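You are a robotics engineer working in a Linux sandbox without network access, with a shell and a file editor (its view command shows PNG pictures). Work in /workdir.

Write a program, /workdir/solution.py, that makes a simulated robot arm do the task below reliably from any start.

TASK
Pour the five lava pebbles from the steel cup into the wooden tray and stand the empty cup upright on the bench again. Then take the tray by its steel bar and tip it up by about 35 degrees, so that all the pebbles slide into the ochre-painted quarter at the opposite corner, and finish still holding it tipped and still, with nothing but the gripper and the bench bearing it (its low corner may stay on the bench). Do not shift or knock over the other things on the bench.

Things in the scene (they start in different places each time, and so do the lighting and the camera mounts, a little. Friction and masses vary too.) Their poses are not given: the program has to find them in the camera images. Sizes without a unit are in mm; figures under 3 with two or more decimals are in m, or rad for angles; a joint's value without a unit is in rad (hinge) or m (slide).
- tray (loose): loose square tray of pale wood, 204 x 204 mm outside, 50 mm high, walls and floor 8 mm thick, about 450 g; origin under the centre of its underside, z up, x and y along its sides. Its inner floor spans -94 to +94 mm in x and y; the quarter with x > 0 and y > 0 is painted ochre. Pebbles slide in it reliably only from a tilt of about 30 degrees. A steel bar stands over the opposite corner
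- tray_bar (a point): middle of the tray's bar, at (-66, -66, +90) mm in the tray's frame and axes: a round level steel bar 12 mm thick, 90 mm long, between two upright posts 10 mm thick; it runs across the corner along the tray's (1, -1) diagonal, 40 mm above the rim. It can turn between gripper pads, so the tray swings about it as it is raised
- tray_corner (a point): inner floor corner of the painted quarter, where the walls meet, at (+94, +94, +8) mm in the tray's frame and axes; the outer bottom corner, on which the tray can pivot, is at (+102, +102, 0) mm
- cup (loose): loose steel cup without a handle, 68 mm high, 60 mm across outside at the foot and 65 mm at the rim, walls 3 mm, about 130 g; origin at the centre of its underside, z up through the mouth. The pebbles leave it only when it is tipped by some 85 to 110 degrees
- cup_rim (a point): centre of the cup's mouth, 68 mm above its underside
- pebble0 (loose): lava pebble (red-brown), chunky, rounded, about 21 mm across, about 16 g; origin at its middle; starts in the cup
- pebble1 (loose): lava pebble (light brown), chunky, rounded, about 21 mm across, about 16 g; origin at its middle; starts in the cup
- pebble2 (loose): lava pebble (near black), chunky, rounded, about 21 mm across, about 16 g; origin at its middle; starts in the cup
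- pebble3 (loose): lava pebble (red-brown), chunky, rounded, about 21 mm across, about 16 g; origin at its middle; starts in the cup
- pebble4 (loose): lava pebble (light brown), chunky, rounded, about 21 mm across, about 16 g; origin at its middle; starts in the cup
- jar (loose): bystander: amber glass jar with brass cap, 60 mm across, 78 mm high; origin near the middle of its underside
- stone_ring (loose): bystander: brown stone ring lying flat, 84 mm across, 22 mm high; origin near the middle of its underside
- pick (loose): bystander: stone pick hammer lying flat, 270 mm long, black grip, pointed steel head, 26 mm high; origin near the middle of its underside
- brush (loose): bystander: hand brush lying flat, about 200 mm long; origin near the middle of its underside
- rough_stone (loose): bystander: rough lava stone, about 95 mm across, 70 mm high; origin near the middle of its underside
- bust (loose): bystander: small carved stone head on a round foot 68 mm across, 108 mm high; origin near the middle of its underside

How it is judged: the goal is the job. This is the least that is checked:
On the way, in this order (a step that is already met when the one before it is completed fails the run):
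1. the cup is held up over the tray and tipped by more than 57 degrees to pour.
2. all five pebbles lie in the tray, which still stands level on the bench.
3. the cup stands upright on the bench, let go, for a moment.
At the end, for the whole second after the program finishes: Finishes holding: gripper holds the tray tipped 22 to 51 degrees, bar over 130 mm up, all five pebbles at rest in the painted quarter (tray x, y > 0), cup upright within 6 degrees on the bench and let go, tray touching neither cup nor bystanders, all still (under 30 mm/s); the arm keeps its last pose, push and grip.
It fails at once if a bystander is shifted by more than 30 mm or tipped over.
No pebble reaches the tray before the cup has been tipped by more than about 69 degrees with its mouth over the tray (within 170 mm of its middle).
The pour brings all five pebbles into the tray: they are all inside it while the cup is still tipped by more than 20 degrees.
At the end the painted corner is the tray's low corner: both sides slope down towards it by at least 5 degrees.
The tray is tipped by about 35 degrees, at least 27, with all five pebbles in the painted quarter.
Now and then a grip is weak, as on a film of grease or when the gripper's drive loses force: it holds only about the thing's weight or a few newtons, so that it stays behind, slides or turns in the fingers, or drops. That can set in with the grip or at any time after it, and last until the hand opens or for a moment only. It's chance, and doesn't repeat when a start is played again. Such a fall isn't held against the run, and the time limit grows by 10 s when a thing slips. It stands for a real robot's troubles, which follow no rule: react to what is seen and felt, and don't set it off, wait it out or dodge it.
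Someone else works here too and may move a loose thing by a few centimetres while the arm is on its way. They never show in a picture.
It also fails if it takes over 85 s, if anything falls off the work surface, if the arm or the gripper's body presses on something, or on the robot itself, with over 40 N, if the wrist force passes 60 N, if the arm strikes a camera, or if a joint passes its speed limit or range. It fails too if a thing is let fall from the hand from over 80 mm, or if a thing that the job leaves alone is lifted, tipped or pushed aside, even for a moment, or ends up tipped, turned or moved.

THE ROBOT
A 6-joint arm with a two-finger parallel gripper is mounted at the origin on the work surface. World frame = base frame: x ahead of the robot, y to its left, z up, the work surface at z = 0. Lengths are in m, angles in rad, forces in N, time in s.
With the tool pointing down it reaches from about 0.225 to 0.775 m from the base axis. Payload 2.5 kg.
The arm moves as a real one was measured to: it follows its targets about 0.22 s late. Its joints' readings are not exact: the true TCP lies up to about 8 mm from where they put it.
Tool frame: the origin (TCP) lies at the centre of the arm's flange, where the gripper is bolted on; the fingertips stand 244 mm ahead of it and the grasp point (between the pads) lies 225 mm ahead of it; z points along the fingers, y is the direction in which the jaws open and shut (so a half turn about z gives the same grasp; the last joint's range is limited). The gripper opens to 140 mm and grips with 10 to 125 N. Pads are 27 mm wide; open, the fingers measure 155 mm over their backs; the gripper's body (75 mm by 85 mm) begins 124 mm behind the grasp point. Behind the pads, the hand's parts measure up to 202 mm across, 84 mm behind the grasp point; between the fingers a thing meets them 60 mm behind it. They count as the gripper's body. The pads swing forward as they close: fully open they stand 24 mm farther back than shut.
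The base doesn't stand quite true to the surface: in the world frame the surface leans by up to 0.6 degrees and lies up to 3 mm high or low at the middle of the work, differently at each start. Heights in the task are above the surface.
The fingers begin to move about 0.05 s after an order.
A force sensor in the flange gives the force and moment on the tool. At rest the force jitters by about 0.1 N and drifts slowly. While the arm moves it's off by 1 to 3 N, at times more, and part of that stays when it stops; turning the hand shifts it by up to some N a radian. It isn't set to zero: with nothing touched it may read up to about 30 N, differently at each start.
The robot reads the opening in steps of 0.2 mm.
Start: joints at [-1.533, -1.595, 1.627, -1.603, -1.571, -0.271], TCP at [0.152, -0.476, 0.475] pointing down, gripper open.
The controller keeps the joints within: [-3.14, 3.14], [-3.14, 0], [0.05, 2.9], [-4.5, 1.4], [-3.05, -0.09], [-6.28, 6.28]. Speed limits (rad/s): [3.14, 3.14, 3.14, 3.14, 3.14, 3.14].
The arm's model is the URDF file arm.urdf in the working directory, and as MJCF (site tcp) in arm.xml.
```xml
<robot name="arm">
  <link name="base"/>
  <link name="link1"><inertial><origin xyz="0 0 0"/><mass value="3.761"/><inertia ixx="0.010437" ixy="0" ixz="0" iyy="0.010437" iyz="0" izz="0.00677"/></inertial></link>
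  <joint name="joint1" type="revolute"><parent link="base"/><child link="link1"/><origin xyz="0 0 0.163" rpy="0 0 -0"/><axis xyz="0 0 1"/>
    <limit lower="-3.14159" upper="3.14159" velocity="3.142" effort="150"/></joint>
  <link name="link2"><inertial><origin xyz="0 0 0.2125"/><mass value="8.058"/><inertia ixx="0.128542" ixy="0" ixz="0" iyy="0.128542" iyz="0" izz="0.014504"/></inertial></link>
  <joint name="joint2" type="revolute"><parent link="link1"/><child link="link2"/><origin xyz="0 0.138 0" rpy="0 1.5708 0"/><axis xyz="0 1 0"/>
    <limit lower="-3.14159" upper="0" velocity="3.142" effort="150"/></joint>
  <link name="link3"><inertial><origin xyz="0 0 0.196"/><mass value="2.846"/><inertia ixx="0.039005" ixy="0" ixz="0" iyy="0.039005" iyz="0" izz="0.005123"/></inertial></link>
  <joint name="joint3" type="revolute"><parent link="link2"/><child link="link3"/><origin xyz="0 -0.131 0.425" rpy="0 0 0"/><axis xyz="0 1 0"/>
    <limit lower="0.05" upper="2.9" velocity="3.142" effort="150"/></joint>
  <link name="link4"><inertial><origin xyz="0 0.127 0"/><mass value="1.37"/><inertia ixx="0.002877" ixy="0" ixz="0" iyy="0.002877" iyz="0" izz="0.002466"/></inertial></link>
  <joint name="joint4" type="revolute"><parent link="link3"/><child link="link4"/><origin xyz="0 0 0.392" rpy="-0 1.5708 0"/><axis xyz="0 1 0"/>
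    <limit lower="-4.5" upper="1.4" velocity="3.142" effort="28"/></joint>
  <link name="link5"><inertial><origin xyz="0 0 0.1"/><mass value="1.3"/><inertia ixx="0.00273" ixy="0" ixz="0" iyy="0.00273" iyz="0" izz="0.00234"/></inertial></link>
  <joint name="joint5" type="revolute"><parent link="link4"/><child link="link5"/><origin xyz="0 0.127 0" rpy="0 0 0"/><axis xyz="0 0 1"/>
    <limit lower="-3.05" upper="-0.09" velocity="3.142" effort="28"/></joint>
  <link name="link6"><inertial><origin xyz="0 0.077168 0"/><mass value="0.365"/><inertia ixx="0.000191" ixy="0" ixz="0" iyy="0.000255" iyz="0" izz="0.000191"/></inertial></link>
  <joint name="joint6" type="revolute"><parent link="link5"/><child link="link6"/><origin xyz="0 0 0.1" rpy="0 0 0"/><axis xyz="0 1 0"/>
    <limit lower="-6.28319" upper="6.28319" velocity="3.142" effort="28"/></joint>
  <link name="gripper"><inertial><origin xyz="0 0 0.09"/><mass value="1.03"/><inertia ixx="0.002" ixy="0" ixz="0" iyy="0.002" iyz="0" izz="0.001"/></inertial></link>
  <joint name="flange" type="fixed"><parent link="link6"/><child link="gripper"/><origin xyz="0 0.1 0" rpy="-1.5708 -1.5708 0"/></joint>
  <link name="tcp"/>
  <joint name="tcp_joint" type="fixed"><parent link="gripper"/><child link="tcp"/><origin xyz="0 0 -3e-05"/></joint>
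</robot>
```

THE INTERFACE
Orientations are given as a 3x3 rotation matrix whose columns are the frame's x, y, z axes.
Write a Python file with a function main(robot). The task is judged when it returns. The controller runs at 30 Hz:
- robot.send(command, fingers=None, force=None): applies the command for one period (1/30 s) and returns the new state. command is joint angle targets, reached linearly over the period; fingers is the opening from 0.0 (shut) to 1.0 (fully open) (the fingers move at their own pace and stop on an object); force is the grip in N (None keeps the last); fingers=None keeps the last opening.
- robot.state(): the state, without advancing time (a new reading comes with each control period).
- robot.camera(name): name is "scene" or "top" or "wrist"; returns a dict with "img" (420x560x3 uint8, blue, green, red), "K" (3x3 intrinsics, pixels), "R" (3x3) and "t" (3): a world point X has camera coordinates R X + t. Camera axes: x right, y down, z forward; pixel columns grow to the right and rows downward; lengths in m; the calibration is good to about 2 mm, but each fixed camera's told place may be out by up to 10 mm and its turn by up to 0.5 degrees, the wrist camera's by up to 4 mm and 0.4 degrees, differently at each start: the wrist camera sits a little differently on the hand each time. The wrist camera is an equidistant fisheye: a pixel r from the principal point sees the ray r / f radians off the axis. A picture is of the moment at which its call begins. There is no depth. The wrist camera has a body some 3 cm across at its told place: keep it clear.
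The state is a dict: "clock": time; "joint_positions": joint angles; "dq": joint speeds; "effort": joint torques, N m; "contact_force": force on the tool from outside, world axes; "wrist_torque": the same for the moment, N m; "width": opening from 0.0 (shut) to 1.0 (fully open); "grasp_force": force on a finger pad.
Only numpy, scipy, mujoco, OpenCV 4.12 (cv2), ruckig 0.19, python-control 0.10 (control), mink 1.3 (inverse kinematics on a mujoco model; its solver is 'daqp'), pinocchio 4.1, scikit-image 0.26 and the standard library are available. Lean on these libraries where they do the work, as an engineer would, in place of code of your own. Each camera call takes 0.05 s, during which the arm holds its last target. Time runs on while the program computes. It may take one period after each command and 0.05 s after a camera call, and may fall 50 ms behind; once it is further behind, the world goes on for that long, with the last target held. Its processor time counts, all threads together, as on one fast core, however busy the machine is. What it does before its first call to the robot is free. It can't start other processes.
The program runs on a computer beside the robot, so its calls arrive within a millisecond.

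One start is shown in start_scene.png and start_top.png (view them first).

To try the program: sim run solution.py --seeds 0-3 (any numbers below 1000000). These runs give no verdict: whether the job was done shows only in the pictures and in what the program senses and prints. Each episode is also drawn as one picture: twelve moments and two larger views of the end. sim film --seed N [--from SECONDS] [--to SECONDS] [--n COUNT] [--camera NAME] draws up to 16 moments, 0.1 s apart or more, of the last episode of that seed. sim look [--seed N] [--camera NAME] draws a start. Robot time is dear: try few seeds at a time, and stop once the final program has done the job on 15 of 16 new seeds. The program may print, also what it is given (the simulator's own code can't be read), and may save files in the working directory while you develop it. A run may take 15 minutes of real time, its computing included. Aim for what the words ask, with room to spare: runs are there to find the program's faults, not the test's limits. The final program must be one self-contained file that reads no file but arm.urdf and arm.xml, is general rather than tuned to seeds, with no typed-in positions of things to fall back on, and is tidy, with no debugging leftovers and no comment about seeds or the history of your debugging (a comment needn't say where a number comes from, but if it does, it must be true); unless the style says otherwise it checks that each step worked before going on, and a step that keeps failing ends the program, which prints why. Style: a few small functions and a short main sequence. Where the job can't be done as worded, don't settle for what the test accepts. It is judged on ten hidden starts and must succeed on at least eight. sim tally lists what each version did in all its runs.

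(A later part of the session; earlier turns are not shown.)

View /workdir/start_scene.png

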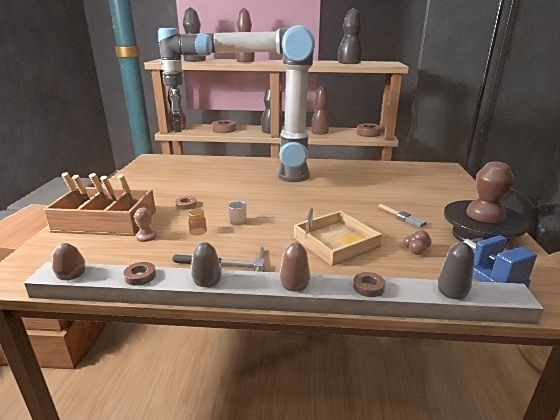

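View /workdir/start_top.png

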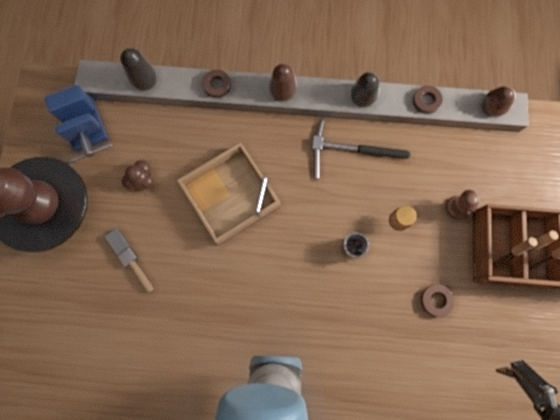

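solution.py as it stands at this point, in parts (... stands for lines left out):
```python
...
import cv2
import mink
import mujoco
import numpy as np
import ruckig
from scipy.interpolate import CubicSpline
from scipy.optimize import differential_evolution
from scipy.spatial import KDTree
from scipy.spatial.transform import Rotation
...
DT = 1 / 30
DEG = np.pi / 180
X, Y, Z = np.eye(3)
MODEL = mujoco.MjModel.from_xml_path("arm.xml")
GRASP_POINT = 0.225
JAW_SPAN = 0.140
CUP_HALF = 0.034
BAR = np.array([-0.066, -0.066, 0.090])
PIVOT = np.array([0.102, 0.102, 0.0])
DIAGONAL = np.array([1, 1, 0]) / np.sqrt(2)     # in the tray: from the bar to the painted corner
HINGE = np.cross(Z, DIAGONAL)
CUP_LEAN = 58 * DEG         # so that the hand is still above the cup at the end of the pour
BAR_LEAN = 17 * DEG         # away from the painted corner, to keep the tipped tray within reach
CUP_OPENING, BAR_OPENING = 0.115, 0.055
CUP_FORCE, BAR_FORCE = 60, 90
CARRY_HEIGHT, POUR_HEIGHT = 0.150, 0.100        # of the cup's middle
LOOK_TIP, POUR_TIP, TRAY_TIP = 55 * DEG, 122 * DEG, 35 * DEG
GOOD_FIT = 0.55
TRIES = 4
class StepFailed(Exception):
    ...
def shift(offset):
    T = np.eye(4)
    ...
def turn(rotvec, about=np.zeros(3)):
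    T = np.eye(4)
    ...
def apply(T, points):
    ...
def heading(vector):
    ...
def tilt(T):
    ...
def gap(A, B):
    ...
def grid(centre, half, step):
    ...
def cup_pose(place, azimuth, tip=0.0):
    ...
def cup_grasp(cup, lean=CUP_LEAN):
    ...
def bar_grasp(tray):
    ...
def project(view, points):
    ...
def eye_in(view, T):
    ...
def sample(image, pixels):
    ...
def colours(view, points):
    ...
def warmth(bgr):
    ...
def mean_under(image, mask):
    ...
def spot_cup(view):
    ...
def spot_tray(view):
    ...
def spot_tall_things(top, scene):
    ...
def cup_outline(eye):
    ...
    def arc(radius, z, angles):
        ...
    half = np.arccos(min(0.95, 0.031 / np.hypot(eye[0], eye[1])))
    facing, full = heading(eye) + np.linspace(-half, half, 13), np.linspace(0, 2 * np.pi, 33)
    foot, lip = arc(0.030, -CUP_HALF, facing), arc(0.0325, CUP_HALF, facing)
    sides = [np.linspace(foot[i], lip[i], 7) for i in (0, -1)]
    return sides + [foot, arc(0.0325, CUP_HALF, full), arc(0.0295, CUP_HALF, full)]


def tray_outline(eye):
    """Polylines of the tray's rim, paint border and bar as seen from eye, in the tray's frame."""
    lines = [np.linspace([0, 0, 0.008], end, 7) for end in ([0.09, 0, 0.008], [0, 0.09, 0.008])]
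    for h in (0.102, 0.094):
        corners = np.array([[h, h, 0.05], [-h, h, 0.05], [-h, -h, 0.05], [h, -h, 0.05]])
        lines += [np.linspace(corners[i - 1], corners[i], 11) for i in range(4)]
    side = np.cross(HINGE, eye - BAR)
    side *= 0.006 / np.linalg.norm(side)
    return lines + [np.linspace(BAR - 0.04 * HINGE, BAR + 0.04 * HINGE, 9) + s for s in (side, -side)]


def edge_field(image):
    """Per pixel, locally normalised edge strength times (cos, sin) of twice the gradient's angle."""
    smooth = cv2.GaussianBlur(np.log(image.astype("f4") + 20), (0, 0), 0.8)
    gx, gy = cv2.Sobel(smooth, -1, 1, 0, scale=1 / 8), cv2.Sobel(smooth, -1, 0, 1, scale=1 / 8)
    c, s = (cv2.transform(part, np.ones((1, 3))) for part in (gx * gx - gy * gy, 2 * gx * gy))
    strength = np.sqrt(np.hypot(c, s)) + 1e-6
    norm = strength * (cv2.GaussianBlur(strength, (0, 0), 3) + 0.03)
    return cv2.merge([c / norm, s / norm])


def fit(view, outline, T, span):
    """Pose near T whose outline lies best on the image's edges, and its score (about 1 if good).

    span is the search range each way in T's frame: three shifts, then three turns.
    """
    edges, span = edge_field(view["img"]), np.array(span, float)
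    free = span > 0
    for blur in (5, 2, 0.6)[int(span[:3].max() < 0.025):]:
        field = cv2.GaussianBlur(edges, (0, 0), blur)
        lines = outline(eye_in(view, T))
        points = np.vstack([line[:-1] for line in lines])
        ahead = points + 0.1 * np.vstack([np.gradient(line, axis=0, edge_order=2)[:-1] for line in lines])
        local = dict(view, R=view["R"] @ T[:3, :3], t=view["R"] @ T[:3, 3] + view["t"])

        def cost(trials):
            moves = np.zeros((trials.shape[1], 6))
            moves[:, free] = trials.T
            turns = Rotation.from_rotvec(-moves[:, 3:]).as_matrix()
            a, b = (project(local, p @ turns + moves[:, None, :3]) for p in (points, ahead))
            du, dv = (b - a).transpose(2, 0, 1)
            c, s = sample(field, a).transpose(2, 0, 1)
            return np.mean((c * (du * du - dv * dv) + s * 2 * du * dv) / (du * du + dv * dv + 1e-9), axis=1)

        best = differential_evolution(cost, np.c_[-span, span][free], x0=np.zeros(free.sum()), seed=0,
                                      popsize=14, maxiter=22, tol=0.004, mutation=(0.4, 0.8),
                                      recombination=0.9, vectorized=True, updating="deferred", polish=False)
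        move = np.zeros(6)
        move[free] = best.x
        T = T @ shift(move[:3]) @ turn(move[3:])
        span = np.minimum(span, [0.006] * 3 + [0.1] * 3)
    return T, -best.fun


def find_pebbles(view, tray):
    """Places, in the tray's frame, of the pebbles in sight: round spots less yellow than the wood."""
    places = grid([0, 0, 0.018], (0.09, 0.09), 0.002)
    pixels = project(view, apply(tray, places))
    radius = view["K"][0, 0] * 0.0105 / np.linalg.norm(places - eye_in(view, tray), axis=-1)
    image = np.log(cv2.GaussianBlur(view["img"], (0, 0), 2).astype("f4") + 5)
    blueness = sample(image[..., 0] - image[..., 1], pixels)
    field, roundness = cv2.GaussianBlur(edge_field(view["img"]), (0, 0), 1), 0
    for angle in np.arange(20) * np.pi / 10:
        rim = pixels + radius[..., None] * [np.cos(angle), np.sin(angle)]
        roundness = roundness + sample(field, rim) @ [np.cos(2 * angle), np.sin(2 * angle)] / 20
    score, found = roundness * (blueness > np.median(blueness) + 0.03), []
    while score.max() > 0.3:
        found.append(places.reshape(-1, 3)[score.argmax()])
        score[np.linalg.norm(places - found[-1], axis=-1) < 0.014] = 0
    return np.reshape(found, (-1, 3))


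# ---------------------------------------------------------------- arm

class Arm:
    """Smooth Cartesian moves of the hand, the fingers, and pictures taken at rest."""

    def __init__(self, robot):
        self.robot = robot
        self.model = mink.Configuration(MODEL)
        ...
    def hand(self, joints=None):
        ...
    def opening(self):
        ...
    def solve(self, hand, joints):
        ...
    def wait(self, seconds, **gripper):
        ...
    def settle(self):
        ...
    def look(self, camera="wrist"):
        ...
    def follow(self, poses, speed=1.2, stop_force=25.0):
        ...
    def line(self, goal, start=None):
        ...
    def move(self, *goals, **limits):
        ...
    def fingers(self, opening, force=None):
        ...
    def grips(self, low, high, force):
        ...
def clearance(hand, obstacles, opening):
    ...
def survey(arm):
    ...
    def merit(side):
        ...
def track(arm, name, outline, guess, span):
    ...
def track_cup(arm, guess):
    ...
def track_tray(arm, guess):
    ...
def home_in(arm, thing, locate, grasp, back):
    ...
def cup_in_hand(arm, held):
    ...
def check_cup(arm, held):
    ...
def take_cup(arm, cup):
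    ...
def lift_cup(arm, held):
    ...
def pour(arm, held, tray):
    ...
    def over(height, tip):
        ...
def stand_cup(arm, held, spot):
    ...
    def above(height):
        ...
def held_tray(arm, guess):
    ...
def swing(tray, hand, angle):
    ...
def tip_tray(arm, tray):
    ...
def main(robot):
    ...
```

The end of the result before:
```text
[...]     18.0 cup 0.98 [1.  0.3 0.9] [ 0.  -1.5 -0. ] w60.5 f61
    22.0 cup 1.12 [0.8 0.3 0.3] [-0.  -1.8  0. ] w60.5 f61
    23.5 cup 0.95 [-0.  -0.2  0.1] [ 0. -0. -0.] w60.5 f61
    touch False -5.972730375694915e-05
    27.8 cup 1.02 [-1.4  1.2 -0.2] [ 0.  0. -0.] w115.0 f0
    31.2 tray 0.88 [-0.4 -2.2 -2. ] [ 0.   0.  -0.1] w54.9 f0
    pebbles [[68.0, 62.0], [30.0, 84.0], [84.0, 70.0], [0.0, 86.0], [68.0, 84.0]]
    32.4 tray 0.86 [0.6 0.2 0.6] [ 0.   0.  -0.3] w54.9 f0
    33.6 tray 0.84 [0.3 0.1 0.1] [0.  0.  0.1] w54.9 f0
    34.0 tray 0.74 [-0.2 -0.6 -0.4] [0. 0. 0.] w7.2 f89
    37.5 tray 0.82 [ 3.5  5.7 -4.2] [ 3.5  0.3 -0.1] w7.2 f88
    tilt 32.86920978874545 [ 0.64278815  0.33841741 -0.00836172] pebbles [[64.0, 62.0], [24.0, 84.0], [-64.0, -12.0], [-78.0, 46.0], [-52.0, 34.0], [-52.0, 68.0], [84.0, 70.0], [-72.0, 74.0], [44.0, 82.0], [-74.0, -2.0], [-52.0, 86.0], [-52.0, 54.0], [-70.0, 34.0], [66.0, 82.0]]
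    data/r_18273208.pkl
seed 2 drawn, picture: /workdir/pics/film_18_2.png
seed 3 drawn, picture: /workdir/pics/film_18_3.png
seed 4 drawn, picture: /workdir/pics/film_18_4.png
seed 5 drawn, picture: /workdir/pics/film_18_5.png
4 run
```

```bash
cd /workdir; cat > sh2.py <<'E'
import pickle,sys,cv2,numpy as np
rows=[]
for f in sys.argv[2:]:
    log,V=pickle.load(open('data/r_%s.pkl'%f,'rb'))
    rows.append(np.hstack([V[i]['img'] for i in eval(sys.argv[1])]))
cv2.imwrite('pics/f.png',np.vstack(rows))
E
python3 sh2.py 4,11,-6,-1 18251588 18264943 18284031 18273208; sim film --seed 2 --from 3 --to 9 --n 4
```

View /workdir/pics/f.png

View /workdir/pics/film_18_2.png

```text
picture: /workdir/pics/part_0_2.png
```

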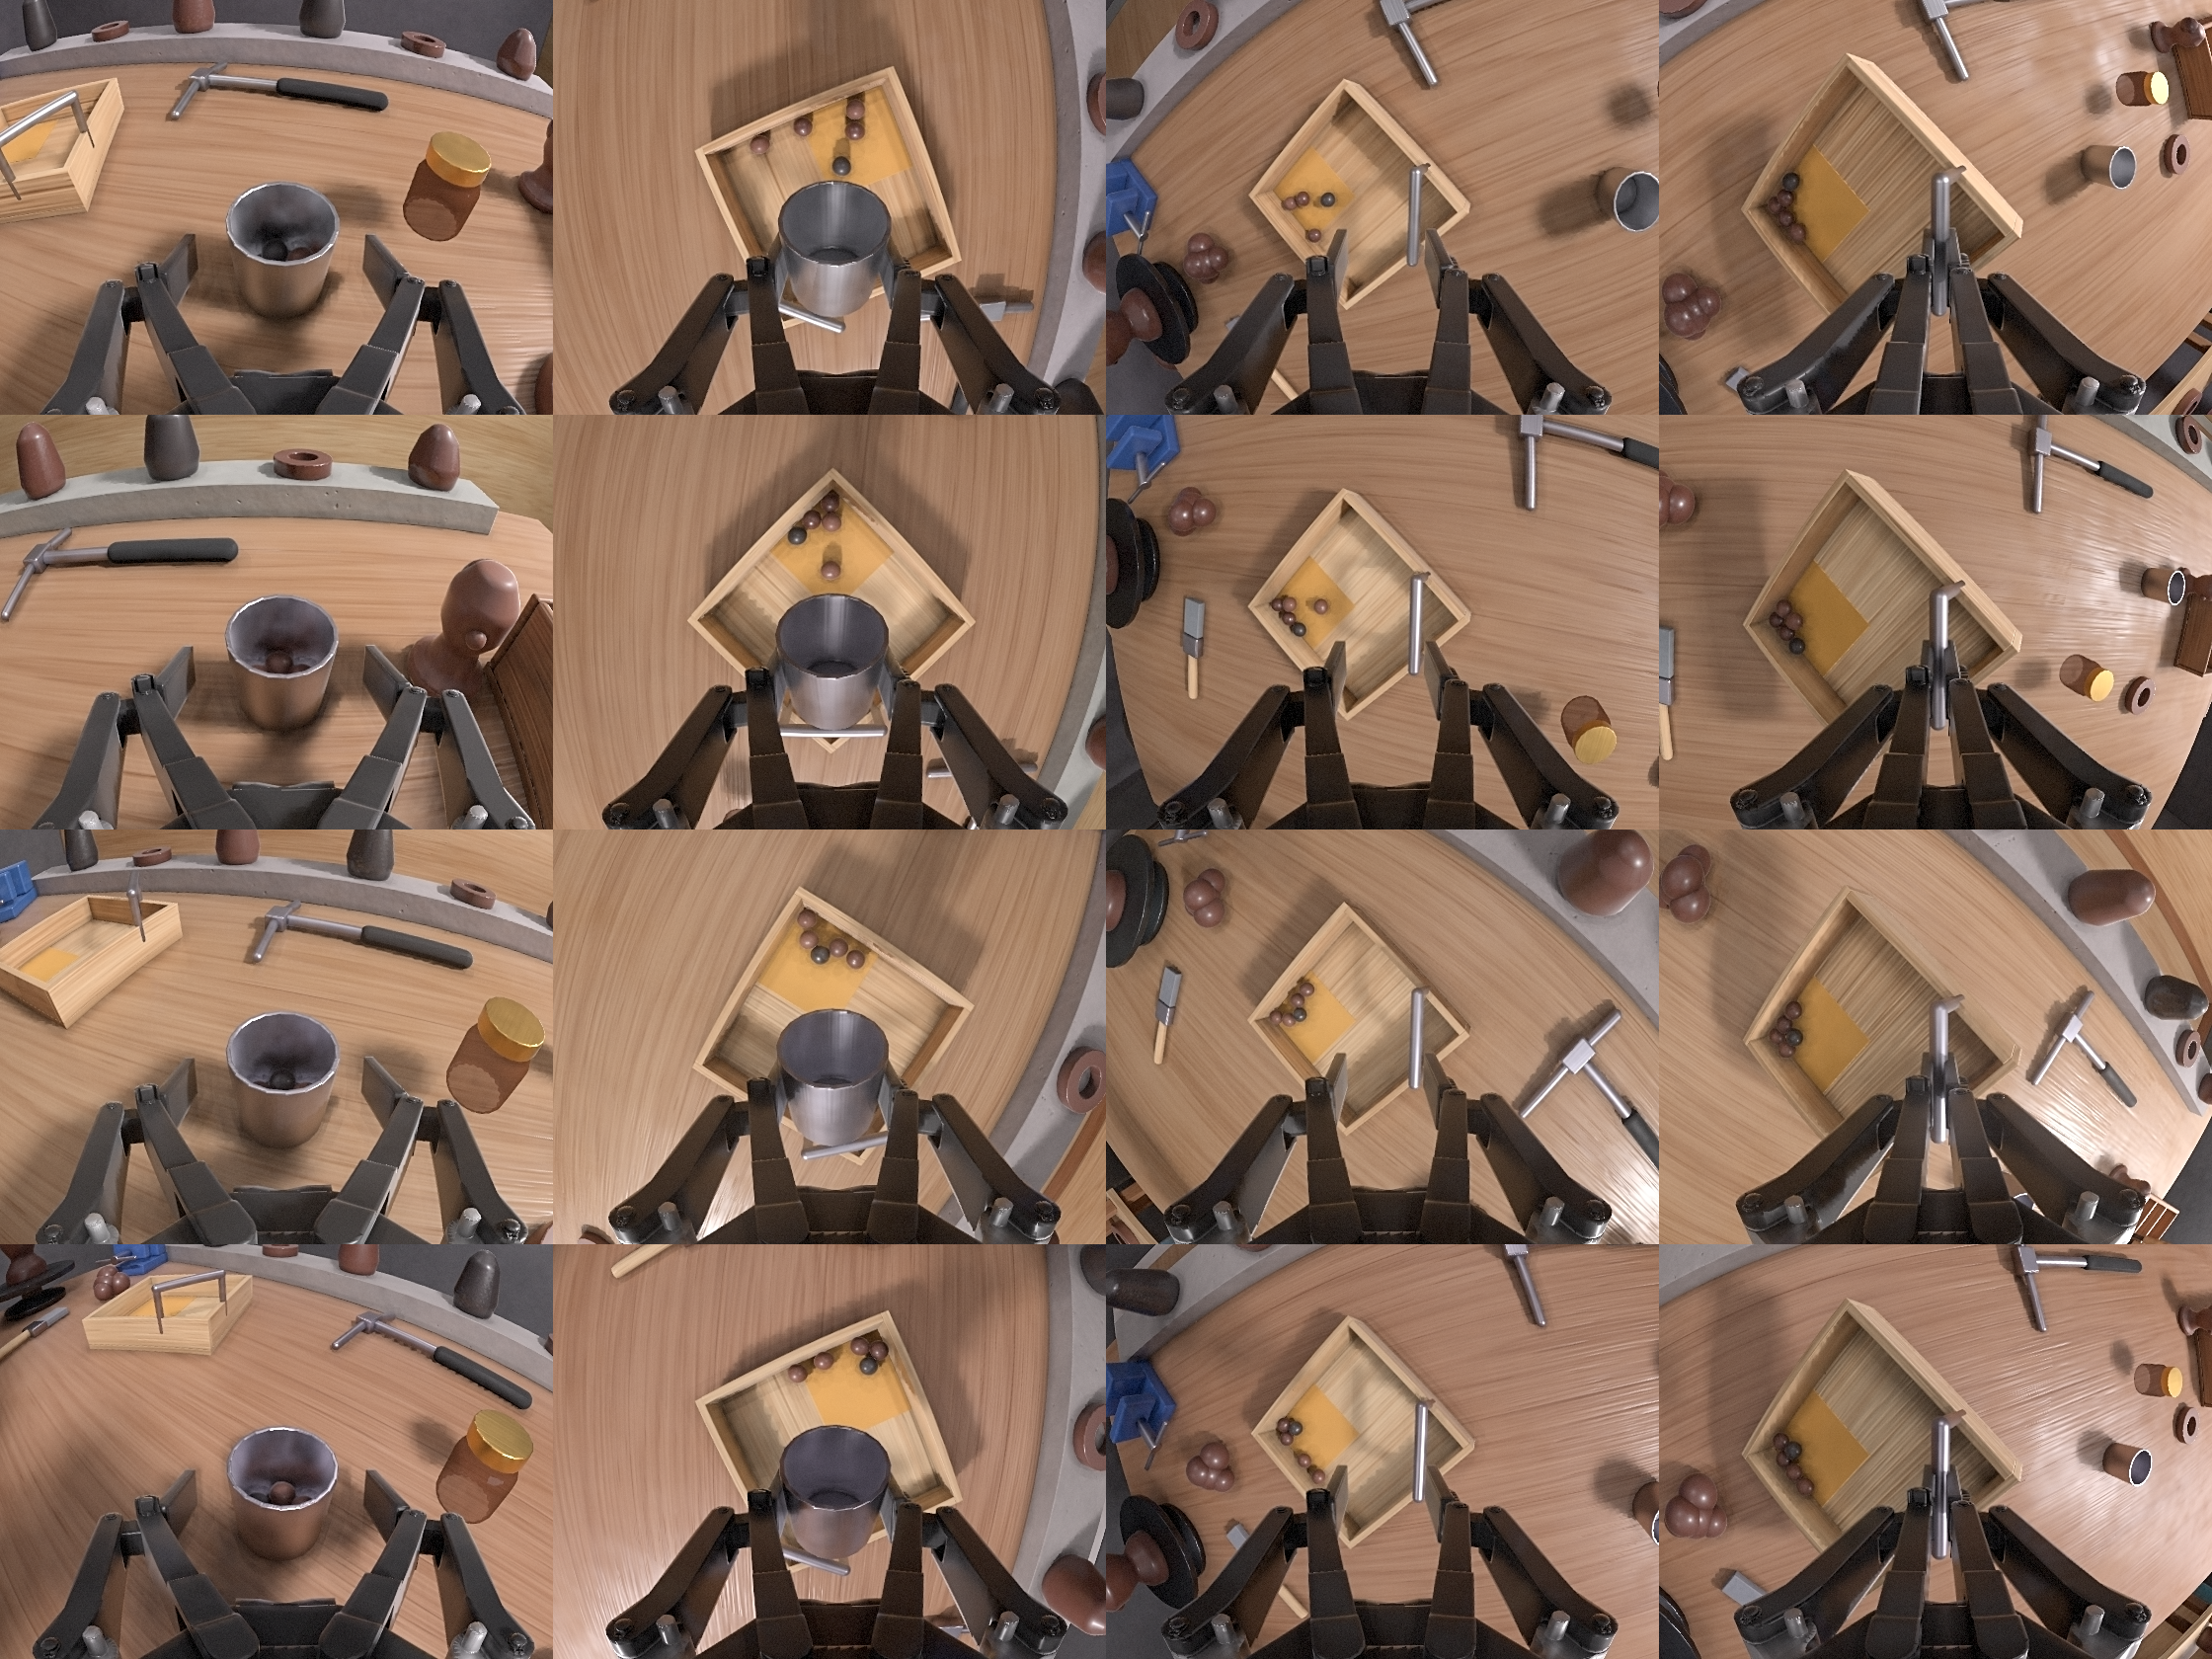

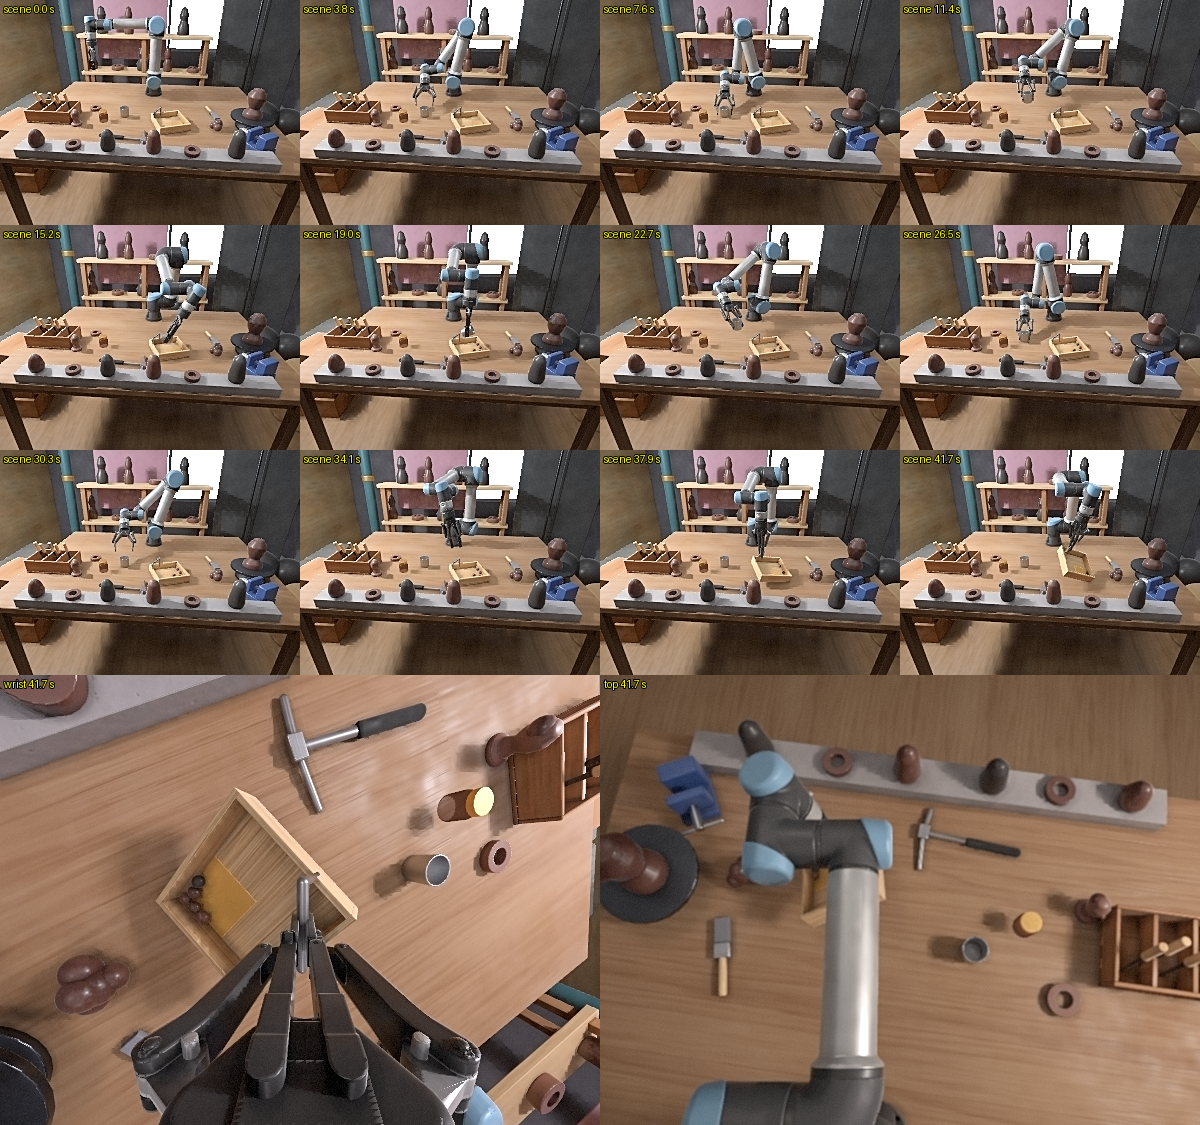

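```bash
cd /workdir; python3 - <<'E'
s=open('solution.py').read()
a=s.index('def tray_outline'); b=s.index('def edge_field')
s=s[:a]+'''def tray_outline(eye):
    """Polylines of the tray's rim, paint and bar as seen from eye, in the tray's frame."""
    paint = np.array([[0, 0, 0.008], [0.094, 0, 0.008], [0.094, 0.094, 0.008], [0, 0.094, 0.008]])
    lines = [np.linspace(paint[i - 1], paint[i], 7) for i in range(4)]
    for h in (0.102, 0.094):
        corners = np.array([[h, h, 0.05], [-h, h, 0.05], [-h, -h, 0.05], [h, -h, 0.05]])
        lines += [np.linspace(corners[i - 1], corners[i], 11) for i in range(4)]
    side = np.cross(HINGE, eye - BAR)
    side *= 0.006 / np.linalg.norm(side)
    return lines + [np.linspace(BAR - 0.04 * HINGE, BAR + 0.04 * HINGE, 9) + s for s in (side, -side)]


'''+s[b:]
a=s.index('def find_pebbles'); b=s.index('# ---------------------------------------------------------------- arm')
s=s[:a]+'''def hidden(view, hand, points, half_width):
    """Whether the hand, with whatever is within half_width between its fingers, may hide the points."""
    eye, points = eye_in(view, hand), apply(np.linalg.inv(hand), points)
    crossing = eye + (points - eye) * ((eye[0] - half_width) / np.maximum(eye[0] - points[..., :1], 1e-3))
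    return (crossing[..., 2] < -0.04) | ((np.abs(crossing[..., 1]) < 0.05) & (crossing[..., 2] < 0.035))


def find_pebbles(view, tray, hand, half_width=0.02):
    """Places, in the tray's frame, of the pebbles in sight: round spots less yellow than the wood."""
    places = grid([0, 0, 0.018], (0.09, 0.09), 0.002)
    pixels = project(view, apply(tray, places))
    radius = view["K"][0, 0] * 0.0105 / np.linalg.norm(places - eye_in(view, tray), axis=-1)
    image = np.log(cv2.GaussianBlur(view["img"], (0, 0), 2).astype("f4") + 5)
    blueness = sample(image[..., 0] - image[..., 1], pixels)
    field, roundness = cv2.GaussianBlur(edge_field(view["img"]), (0, 0), 1), 0
    for angle in np.arange(20) * np.pi / 10:
        rim = pixels + radius[..., None] * [np.cos(angle), np.sin(angle)]
        roundness = roundness + sample(field, rim) @ [np.cos(2 * angle), np.sin(2 * angle)] / 20
    clear = ~hidden(view, hand, apply(tray, places), half_width)
    excess = blueness - np.median(blueness[clear])
    score, found = roundness * clear * (excess > 0.02), []
    while score.max() > 0.15:
        found.append(np.r_[places.reshape(-1, 3)[score.argmax()][:2],score.max()/10,excess.ravel()[score.argmax()]/10])
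        score[np.linalg.norm(places[...,:2] - found[-1][:2], axis=-1) < 0.014] = 0
    return np.array(found)


'''+s[b:]
open('solution.py','w').write(s)
E
cat > peb.py <<'E'
from solution import *
import pickle,glob
class R:
    def state(s): return {'joint_positions':np.zeros(6)}
arm=Arm(R()); rows=[]
for f in '18251588 18264943 18284031 18273208'.split():
    log,V=pickle.load(open('data/r_%s.pkl'%f,'rb')); T=spot_tray(V[0]); row=[]
    H=lambda i: arm.hand(V[i]['state']['joint_positions'])
    for i in (11,-6,-3,-1):
        if i==-1:
            T=H(-1)@np.linalg.inv(H(-3))@T
            B=shift(BAR)@turn(Z*np.pi/4); ol=lambda e:[apply(np.linalg.inv(B),l) for l in tray_outline(apply(B,e))]
            F,s=fit(V[i],ol,T@B,[.008,.008,.02,.08,.15,0]); d=np.linalg.inv(T@B)@F; print(d[:3,3].round(4),(Rotation.from_matrix(d[:3,:3]).as_rotvec()/DEG).round(1)); T=F@np.linalg.inv(B)
        else: T,s=fit(V[i],tray_outline,T,[.06,.06,.015,0,0,.3])
        p=find_pebbles(V[i],T,H(i),.04 if i==11 else .02); print(i,round(s,2),(p*1e3).round().astype(int).tolist())
        im=V[i]['img'].copy(); G=apply(T,grid([0,0,.018],(.09,.09),.006)); h=hidden(V[i],H(i),G,.04 if i==11 else .02)
        for u in project(V[i],G[h]): cv2.circle(im,tuple(u.astype(int)),1,(255,0,0))
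        for q in p: cv2.circle(im,tuple(project(V[i],apply(T,np.r_[q[:2],.018][None]))[0].round().astype(int)),2,(0,255,0) if q[2]>.03 else (0,0,255),-1)
        row.append(im[40:360,60:460])
    rows.append(np.hstack(row))
cv2.imwrite('pics/f.png',np.vstack(rows))
E
python3 peb.py
```

View /workdir/pics/f.png

```text
11 0.79 [[22, 30, 102, 36], [2, 82, 85, 29], [50, 60, 67, 27], [58, 78, 65, 25], [-46, 84, 60, 23], [-84, 86, 40, 3], [-66, 78, 28, 10], [-14, 36, 25, 10], [-20, 84, 23, 10], [-56, 60, 22, 11], [-28, 34, 20, 12], [-8, 60, 20, 9], [-32, 68, 18, 11], [-56, 46, 17, 13], [-76, 48, 17, 10], [76, -8, 17, 11]]
-6 0.84 [[22, 30, 107, 28], [48, 58, 81, 21], [60, 82, 68, 14], [-56, -76, 46, 2], [-36, -56, 28, 2], [6, -40, 26, 4], [-36, -34, 25, 5], [-38, -78, 23, 32], [-78, -74, 22, 2], [-68, -64, 22, 5], [72, -36, 21, 3], [-24, -66, 21, 2], [28, -38, 19, 3], [52, -14, 19, 3], [50, -38, 18, 3], [0, -62, 17, 2], [32, -14, 16, 4]]
-3 0.72 [[24, 30, 108, 31], [50, 58, 89, 25], [60, 80, 60, 20], [-50, -74, 41, 2], [-34, -74, 28, 31], [50, -16, 23, 4], [50, -38, 22, 4], [6, -38, 20, 5], [28, -38, 20, 4], [54, -76, 19, 2], [76, -36, 19, 2], [66, -16, 18, 2], [4, -62, 18, 2], [16, -16, 18, 3], [34, -16, 17, 5], [-36, -88, 16, 10]]
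[ 0.0031 -0.0018 -0.0061] [ 1.  -1.7 -0. ]
-1 0.64 [[84, 44, 84, 27], [40, 80, 59, 16], [88, 88, 49, 10], [78, 62, 46, 22], [66, 88, 46, 19], [-38, -76, 31, 31], [-4, -76, 29, 3], [32, -14, 22, 2], [-34, -46, 22, 4], [52, -78, 21, 3], [10, -14, 21, 2], [70, -16, 18, 3], [56, -16, 17, 3], [-48, -86, 17, 3], [-24, -62, 17, 2]]
11 0.88 [[32, 82, 89, 29], [32, 34, 77, 20], [54, 84, 52, 23], [82, 84, 50, 19], [68, 68, 49, 19], [-8, 84, 37, 4], [44, -10, 31, 8], [-8, 42, 29, 7], [66, -8, 28, 9], [84, -70, 27, 5], [-8, 70, 22, 6], [-8, 56, 22, 7], [-32, 84, 19, 6], [84, -84, 19, 3], [66, -44, 18, 10], [-78, 72, 17, 2], [84, -8, 17, 8], [-58, 68, 15, 4]]
-6 0.83 [[34, 84, 95, 19], [32, 34, 87, 12], [66, 66, 68, 10], [58, 84, 49, 12], [82, 84, 47, 12], [10, -14, 30, 3], [62, -52, 30, 2], [-38, -78, 26, 24], [-12, 10, 25, 2], [-52, -76, 23, 4], [30, -56, 22, 3], [26, -14, 22, 3], [-44, -44, 21, 2], [16, -40, 21, 3], [-12, -50, 18, 3], [-12, -4, 18, 3], [26, -30, 16, 4]]
-3 0.75 [[34, 82, 90, 21], [30, 32, 90, 14], [66, 66, 70, 11], [56, 84, 60, 16], [82, 84, 40, 15], [-44, -74, 34, 4], [32, -74, 30, 2], [10, -16, 28, 3], [54, -54, 22, 3], [26, -16, 21, 3], [-10, -52, 21, 3], [16, -38, 19, 4], [28, -30, 16, 3]]
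[ 0.0013 -0.0002 -0.0035] [ 0.4 -0.4  0. ]
-1 0.83 [[44, 84, 79, 22], [84, 64, 61, 13], [64, 64, 59, 13], [82, 84, 39, 19], [12, -16, 34, 4], [60, -16, 33, 3], [66, 86, 29, 15], [26, -16, 26, 3], [-40, -76, 24, 18], [46, -14, 19, 2], [34, -62, 17, 3], [-14, -60, 16, 2], [58, -56, 16, 2]]
11 0.74 [[60, 52, 85, 25], [74, 18, 71, 22], [84, 82, 68, 17], [76, 40, 47, 20], [66, 70, 44, 19], [40, -8, 31, 8], [62, -10, 25, 8], [-14, 82, 24, 9], [62, -78, 24, 6], [82, -64, 22, 5], [42, -22, 22, 7], [82, -78, 19, 3], [-6, 50, 17, 11], [78, -8, 16, 7]]
-6 0.9 [[60, 52, 79, 17], [74, 18, 52, 12], [76, 40, 46, 12], [84, 82, 43, 9], [64, 76, 40, 3], [-46, -86, 28, 3], [-14, -78, 27, 3], [-56, -76, 26, 2], [14, -14, 25, 3], [2, -78, 24, 2], [-46, -46, 19, 2], [-68, -68, 18, 2], [-24, -64, 18, 4], [-16, -32, 17, 2], [-24, -12, 16, 4]]
-3 0.71 [[60, 52, 65, 22], [76, 18, 61, 14], [76, 40, 52, 16], [86, 84, 40, 10], [-48, -74, 37, 3], [-24, -50, 32, 5], [66, 70, 31, 16], [12, -16, 28, 4], [4, -76, 28, 3], [60, -18, 26, 2], [-30, -76, 24, 27], [34, -18, 20, 2], [-10, -84, 18, 5], [-14, -60, 18, 5], [26, -78, 17, 2]]
[ 0.0063 -0.0038 -0.018 ] [ 5.2 -3.1  0.1]
-1 0.55 [[84, 42, 75, 15], [64, 64, 63, 22], [-56, -78, 47, 3], [86, 66, 41, 14], [62, 82, 35, 13], [84, 88, 34, 9], [10, -16, 28, 4], [32, -16, 25, 2], [-42, -78, 24, 24], [58, -18, 22, 2], [-16, -78, 21, 3], [-28, -52, 19, 5]]
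11 0.77 [[-2, 84, 76, 23], [68, 62, 73, 33], [28, 84, 67, 22], [84, 72, 64, 26], [68, 84, 63, 24], [-8, 36, 38, 12], [-84, 86, 34, 5], [-26, 36, 31, 13], [-36, 68, 26, 12], [-8, 66, 26, 11], [80, -8, 24, 12], [-36, 84, 23, 11], [-60, 68, 23, 10], [-70, 86, 22, 6], [-82, 68, 17, 7], [-52, 84, 17, 9]]
-6 0.83 [[68, 62, 65, 19], [30, 84, 59, 7], [84, 70, 56, 14], [68, 84, 48, 14], [56, -16, 27, 2], [26, -56, 26, 3], [22, -14, 24, 2], [-16, -16, 24, 2], [-50, -78, 19, 8], [10, -64, 19, 3], [-14, -64, 18, 2], [-66, -64, 17, 4]]
-3 0.68 [[64, 60, 73, 23], [82, 70, 61, 17], [66, 82, 52, 16], [30, 80, 51, 8], [-44, -74, 37, 4], [6, -18, 26, 3], [-14, -60, 25, 3], [24, -58, 24, 4], [60, -68, 24, 2], [-30, -74, 21, 25], [22, -16, 21, 3], [-8, -74, 20, 3], [6, -36, 18, 3], [10, -60, 18, 4], [28, -76, 18, 2], [-30, -44, 16, 2], [-12, -22, 15, 3]]
[ 0.0048 -0.003  -0.012 ] [ 3.  -2.8  0. ]
-1 0.75 [[64, 62, 61, 23], [28, 80, 49, 8], [86, 68, 42, 11], [44, 82, 40, 12], [6, -16, 36, 3], [-48, -78, 34, 4], [66, 82, 30, 17], [50, -16, 27, 2], [20, -16, 26, 3], [-10, -78, 21, 2], [-24, -58, 19, 2], [-62, -76, 16, 2], [54, -64, 16, 2], [54, -44, 16, 2]]
```

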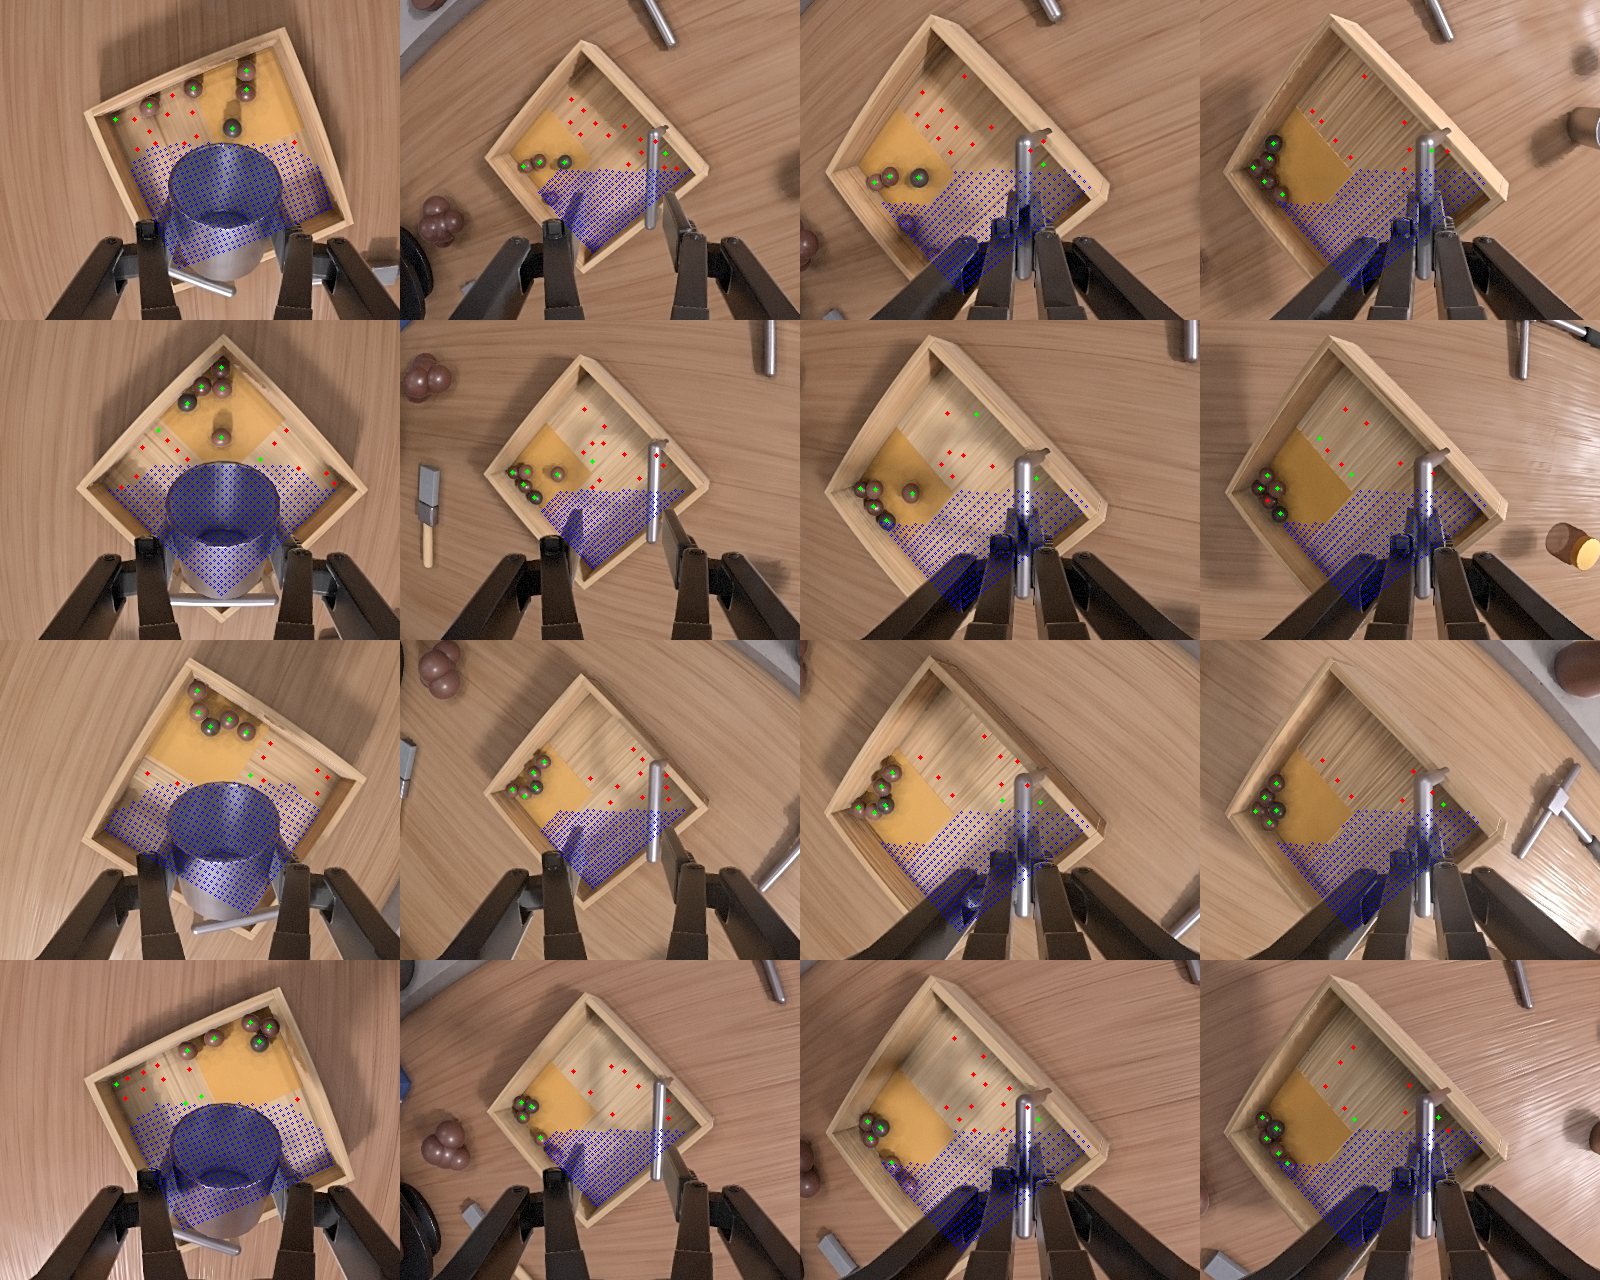

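```bash
cd /workdir; python3 - <<'E'
s=open('solution.py').read()
a=s.index('def tray_outline'); b=s.index('def edge_field')
s=s[:a]+'''def tray_outline(eye):
    """Polylines of the tray's walls, paint and bar as seen from eye, in the tray's frame."""
    lines = [np.linspace([0, 0, 0.008], end, 7) for end in ([0.09, 0, 0.008], [0, 0.09, 0.008])]
    for out in (X, Y, -X, -Y):
        along = np.cross(Z, out)
        edges = [(0.102, 0.05), (0.094, 0.05)]
        edges += [(0.102, 0.0)] if eye @ out > 0.102 else [(0.094, 0.008)] if eye @ out < 0.094 else []
        lines += [np.linspace(out - along, out + along, 11) * half + Z * z for half, z in edges]
    side = np.cross(HINGE, eye - BAR)
    side *= 0.006 / np.linalg.norm(side)
    return lines + [np.linspace(BAR - 0.04 * HINGE, BAR + 0.04 * HINGE, 9) + s for s in (side, -side)]


'''+s[b:]
a=s.index('def hidden'); b=s.index('# ---------------------------------------------------------------- arm')
s=s[:a]+'''def find_pebbles(view, tray):
    """Places, in the tray's frame, of round spots on its floor that are less yellow than the wood."""
    places = grid([0, 0, 0.018], (0.09, 0.09), 0.002)
    pixels = project(view, apply(tray, places))
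    radius = view["K"][0, 0] * 0.0105 / np.linalg.norm(places - eye_in(view, tray), axis=-1)
    image = np.log(cv2.GaussianBlur(view["img"], (0, 0), 2).astype("f4") + 5)
    blue, green, _ = sample(image, pixels).transpose(2, 0, 1)
    wood = (places[..., :2].min(-1) < 0) & (green > np.median(green))
    greyness = blue - green - np.median((blue - green)[wood])
    field, roundness = cv2.GaussianBlur(edge_field(view["img"]), (0, 0), 1), 0
    for angle in np.arange(20) * np.pi / 10:
        rim = pixels + radius[..., None] * [np.cos(angle), np.sin(angle)]
        roundness = roundness + sample(field, rim) @ [np.cos(2 * angle), np.sin(2 * angle)] / 20
    score, found = roundness * np.clip(greyness / 0.08, 0, 1), []
    while score.max() > 0.22:
        found.append(places.reshape(-1, 3)[score.argmax()])
        score[np.linalg.norm(places - found[-1], axis=-1) < 0.014] = 0
    return np.reshape(found, (-1, 3))


'''+s[b:]
s=s.replace('def fit(view, outline, T, span):','def fit(view, outline, T, span, axes=np.eye(4)):')
s=s.replace("span is the search range each way in T's frame: three shifts, then three turns.","span is the search range each way, three shifts and three turns, in the frame T @ axes.")
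s=s.replace("lines = outline(eye_in(view, T))","lines = [apply(np.linalg.inv(axes), line) for line in outline(eye_in(view, T))]")
s=s.replace('''        local = dict(view, R=view["R"] @ T[:3, :3], t=view["R"] @ T[:3, 3] + view["t"])''','''        frame = T @ axes
        local = dict(view, R=view["R"] @ frame[:3, :3], t=view["R"] @ frame[:3, 3] + view["t"])''')
s=s.replace("T = T @ shift(move[:3]) @ turn(move[3:])","T = frame @ shift(move[:3]) @ turn(move[3:]) @ np.linalg.inv(axes)")
open('solution.py','w').write(s)
E
cat > peb.py <<'E'
from solution import *
import pickle,glob
class R:
    def state(s): return {'joint_positions':np.zeros(6)}
arm=Arm(R()); rows=[]
for f in '18251588 18264943 18284031 18273208'.split():
    log,V=pickle.load(open('data/r_%s.pkl'%f,'rb')); T=spot_tray(V[0]); row=[]
    H=lambda i: arm.hand(V[i]['state']['joint_positions'])
    for i in (11,-6,-3,-1):
        if i==-1:
            T=H(-1)@np.linalg.inv(H(-3))@T
            B=shift(BAR)@turn(Z*np.pi/4)
            for sp in ([.008,.008,.02,.08,.15,0],[.008,0,.02,0,.15,0]):
                F,s=fit(V[i],tray_outline,T,sp,B); d=np.linalg.inv(T@B)@F@B; print(d[:3,3].round(4),(Rotation.from_matrix(d[:3,:3]).as_rotvec()/DEG).round(1))
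            T=F
        else: T,s=fit(V[i],tray_outline,T,[.06,.06,.015,0,0,.3])
        p=find_pebbles(V[i],T); u=project(V[i],apply(T,p)); print(i,round(s,2),T[:3,3].round(4),(u[:,1]<175).sum() if i==11 else (p[:,:2].min(1)>.01).sum())
E
python3 peb.py
```

```text
11 0.73 [ 0.5738  0.1216 -0.0034] 5
-6 0.8 [ 0.569   0.1276 -0.0054] 3
-3 0.68 [ 0.569   0.1273 -0.0049] 3
[ 0.0009 -0.0015  0.001 ] [ 0.8 -0.2  0. ]
[0.0006 0.     0.    ] [ 0.  -0.4 -0. ]
-1 0.64 [0.5808 0.1518 0.0775] 5
11 0.77 [ 0.5111  0.1587 -0.0036] 5
-6 0.82 [ 0.5095  0.1615 -0.0038] 5
-3 0.74 [ 0.5105  0.1622 -0.0033] 5
[ 0.0008 -0.0003 -0.0016] [0.3 0.1 0. ]
[ 0.0005 -0.     -0.0016] [-0. -0.  0.]
-1 0.81 [0.5071 0.1876 0.0774] 5
11 0.72 [ 0.6131  0.1567 -0.004 ] 5
-6 0.85 [ 0.6119  0.1584 -0.0025] 5
-3 0.68 [ 0.613   0.1579 -0.0012] 5
[ 0.0079 -0.0046 -0.0217] [ 4.5 -4.1  0. ]
[ 0.0018  0.     -0.0046] [ 0.  -0.7  0. ]
-1 0.54 [0.5964 0.1792 0.0764] 5
11 0.69 [ 0.5976  0.1969 -0.0034] 5
-6 0.77 [ 0.5984  0.1946 -0.0055] 4
-3 0.63 [ 0.5987  0.1945 -0.0053] 4
[ 0.0014 -0.0025 -0.0006] [ 1.3 -0.7  0. ]
[-0.0007 -0.      0.0021] [-0.  -0.3 -0. ]
-1 0.59 [0.6069 0.221  0.0796] 5
```

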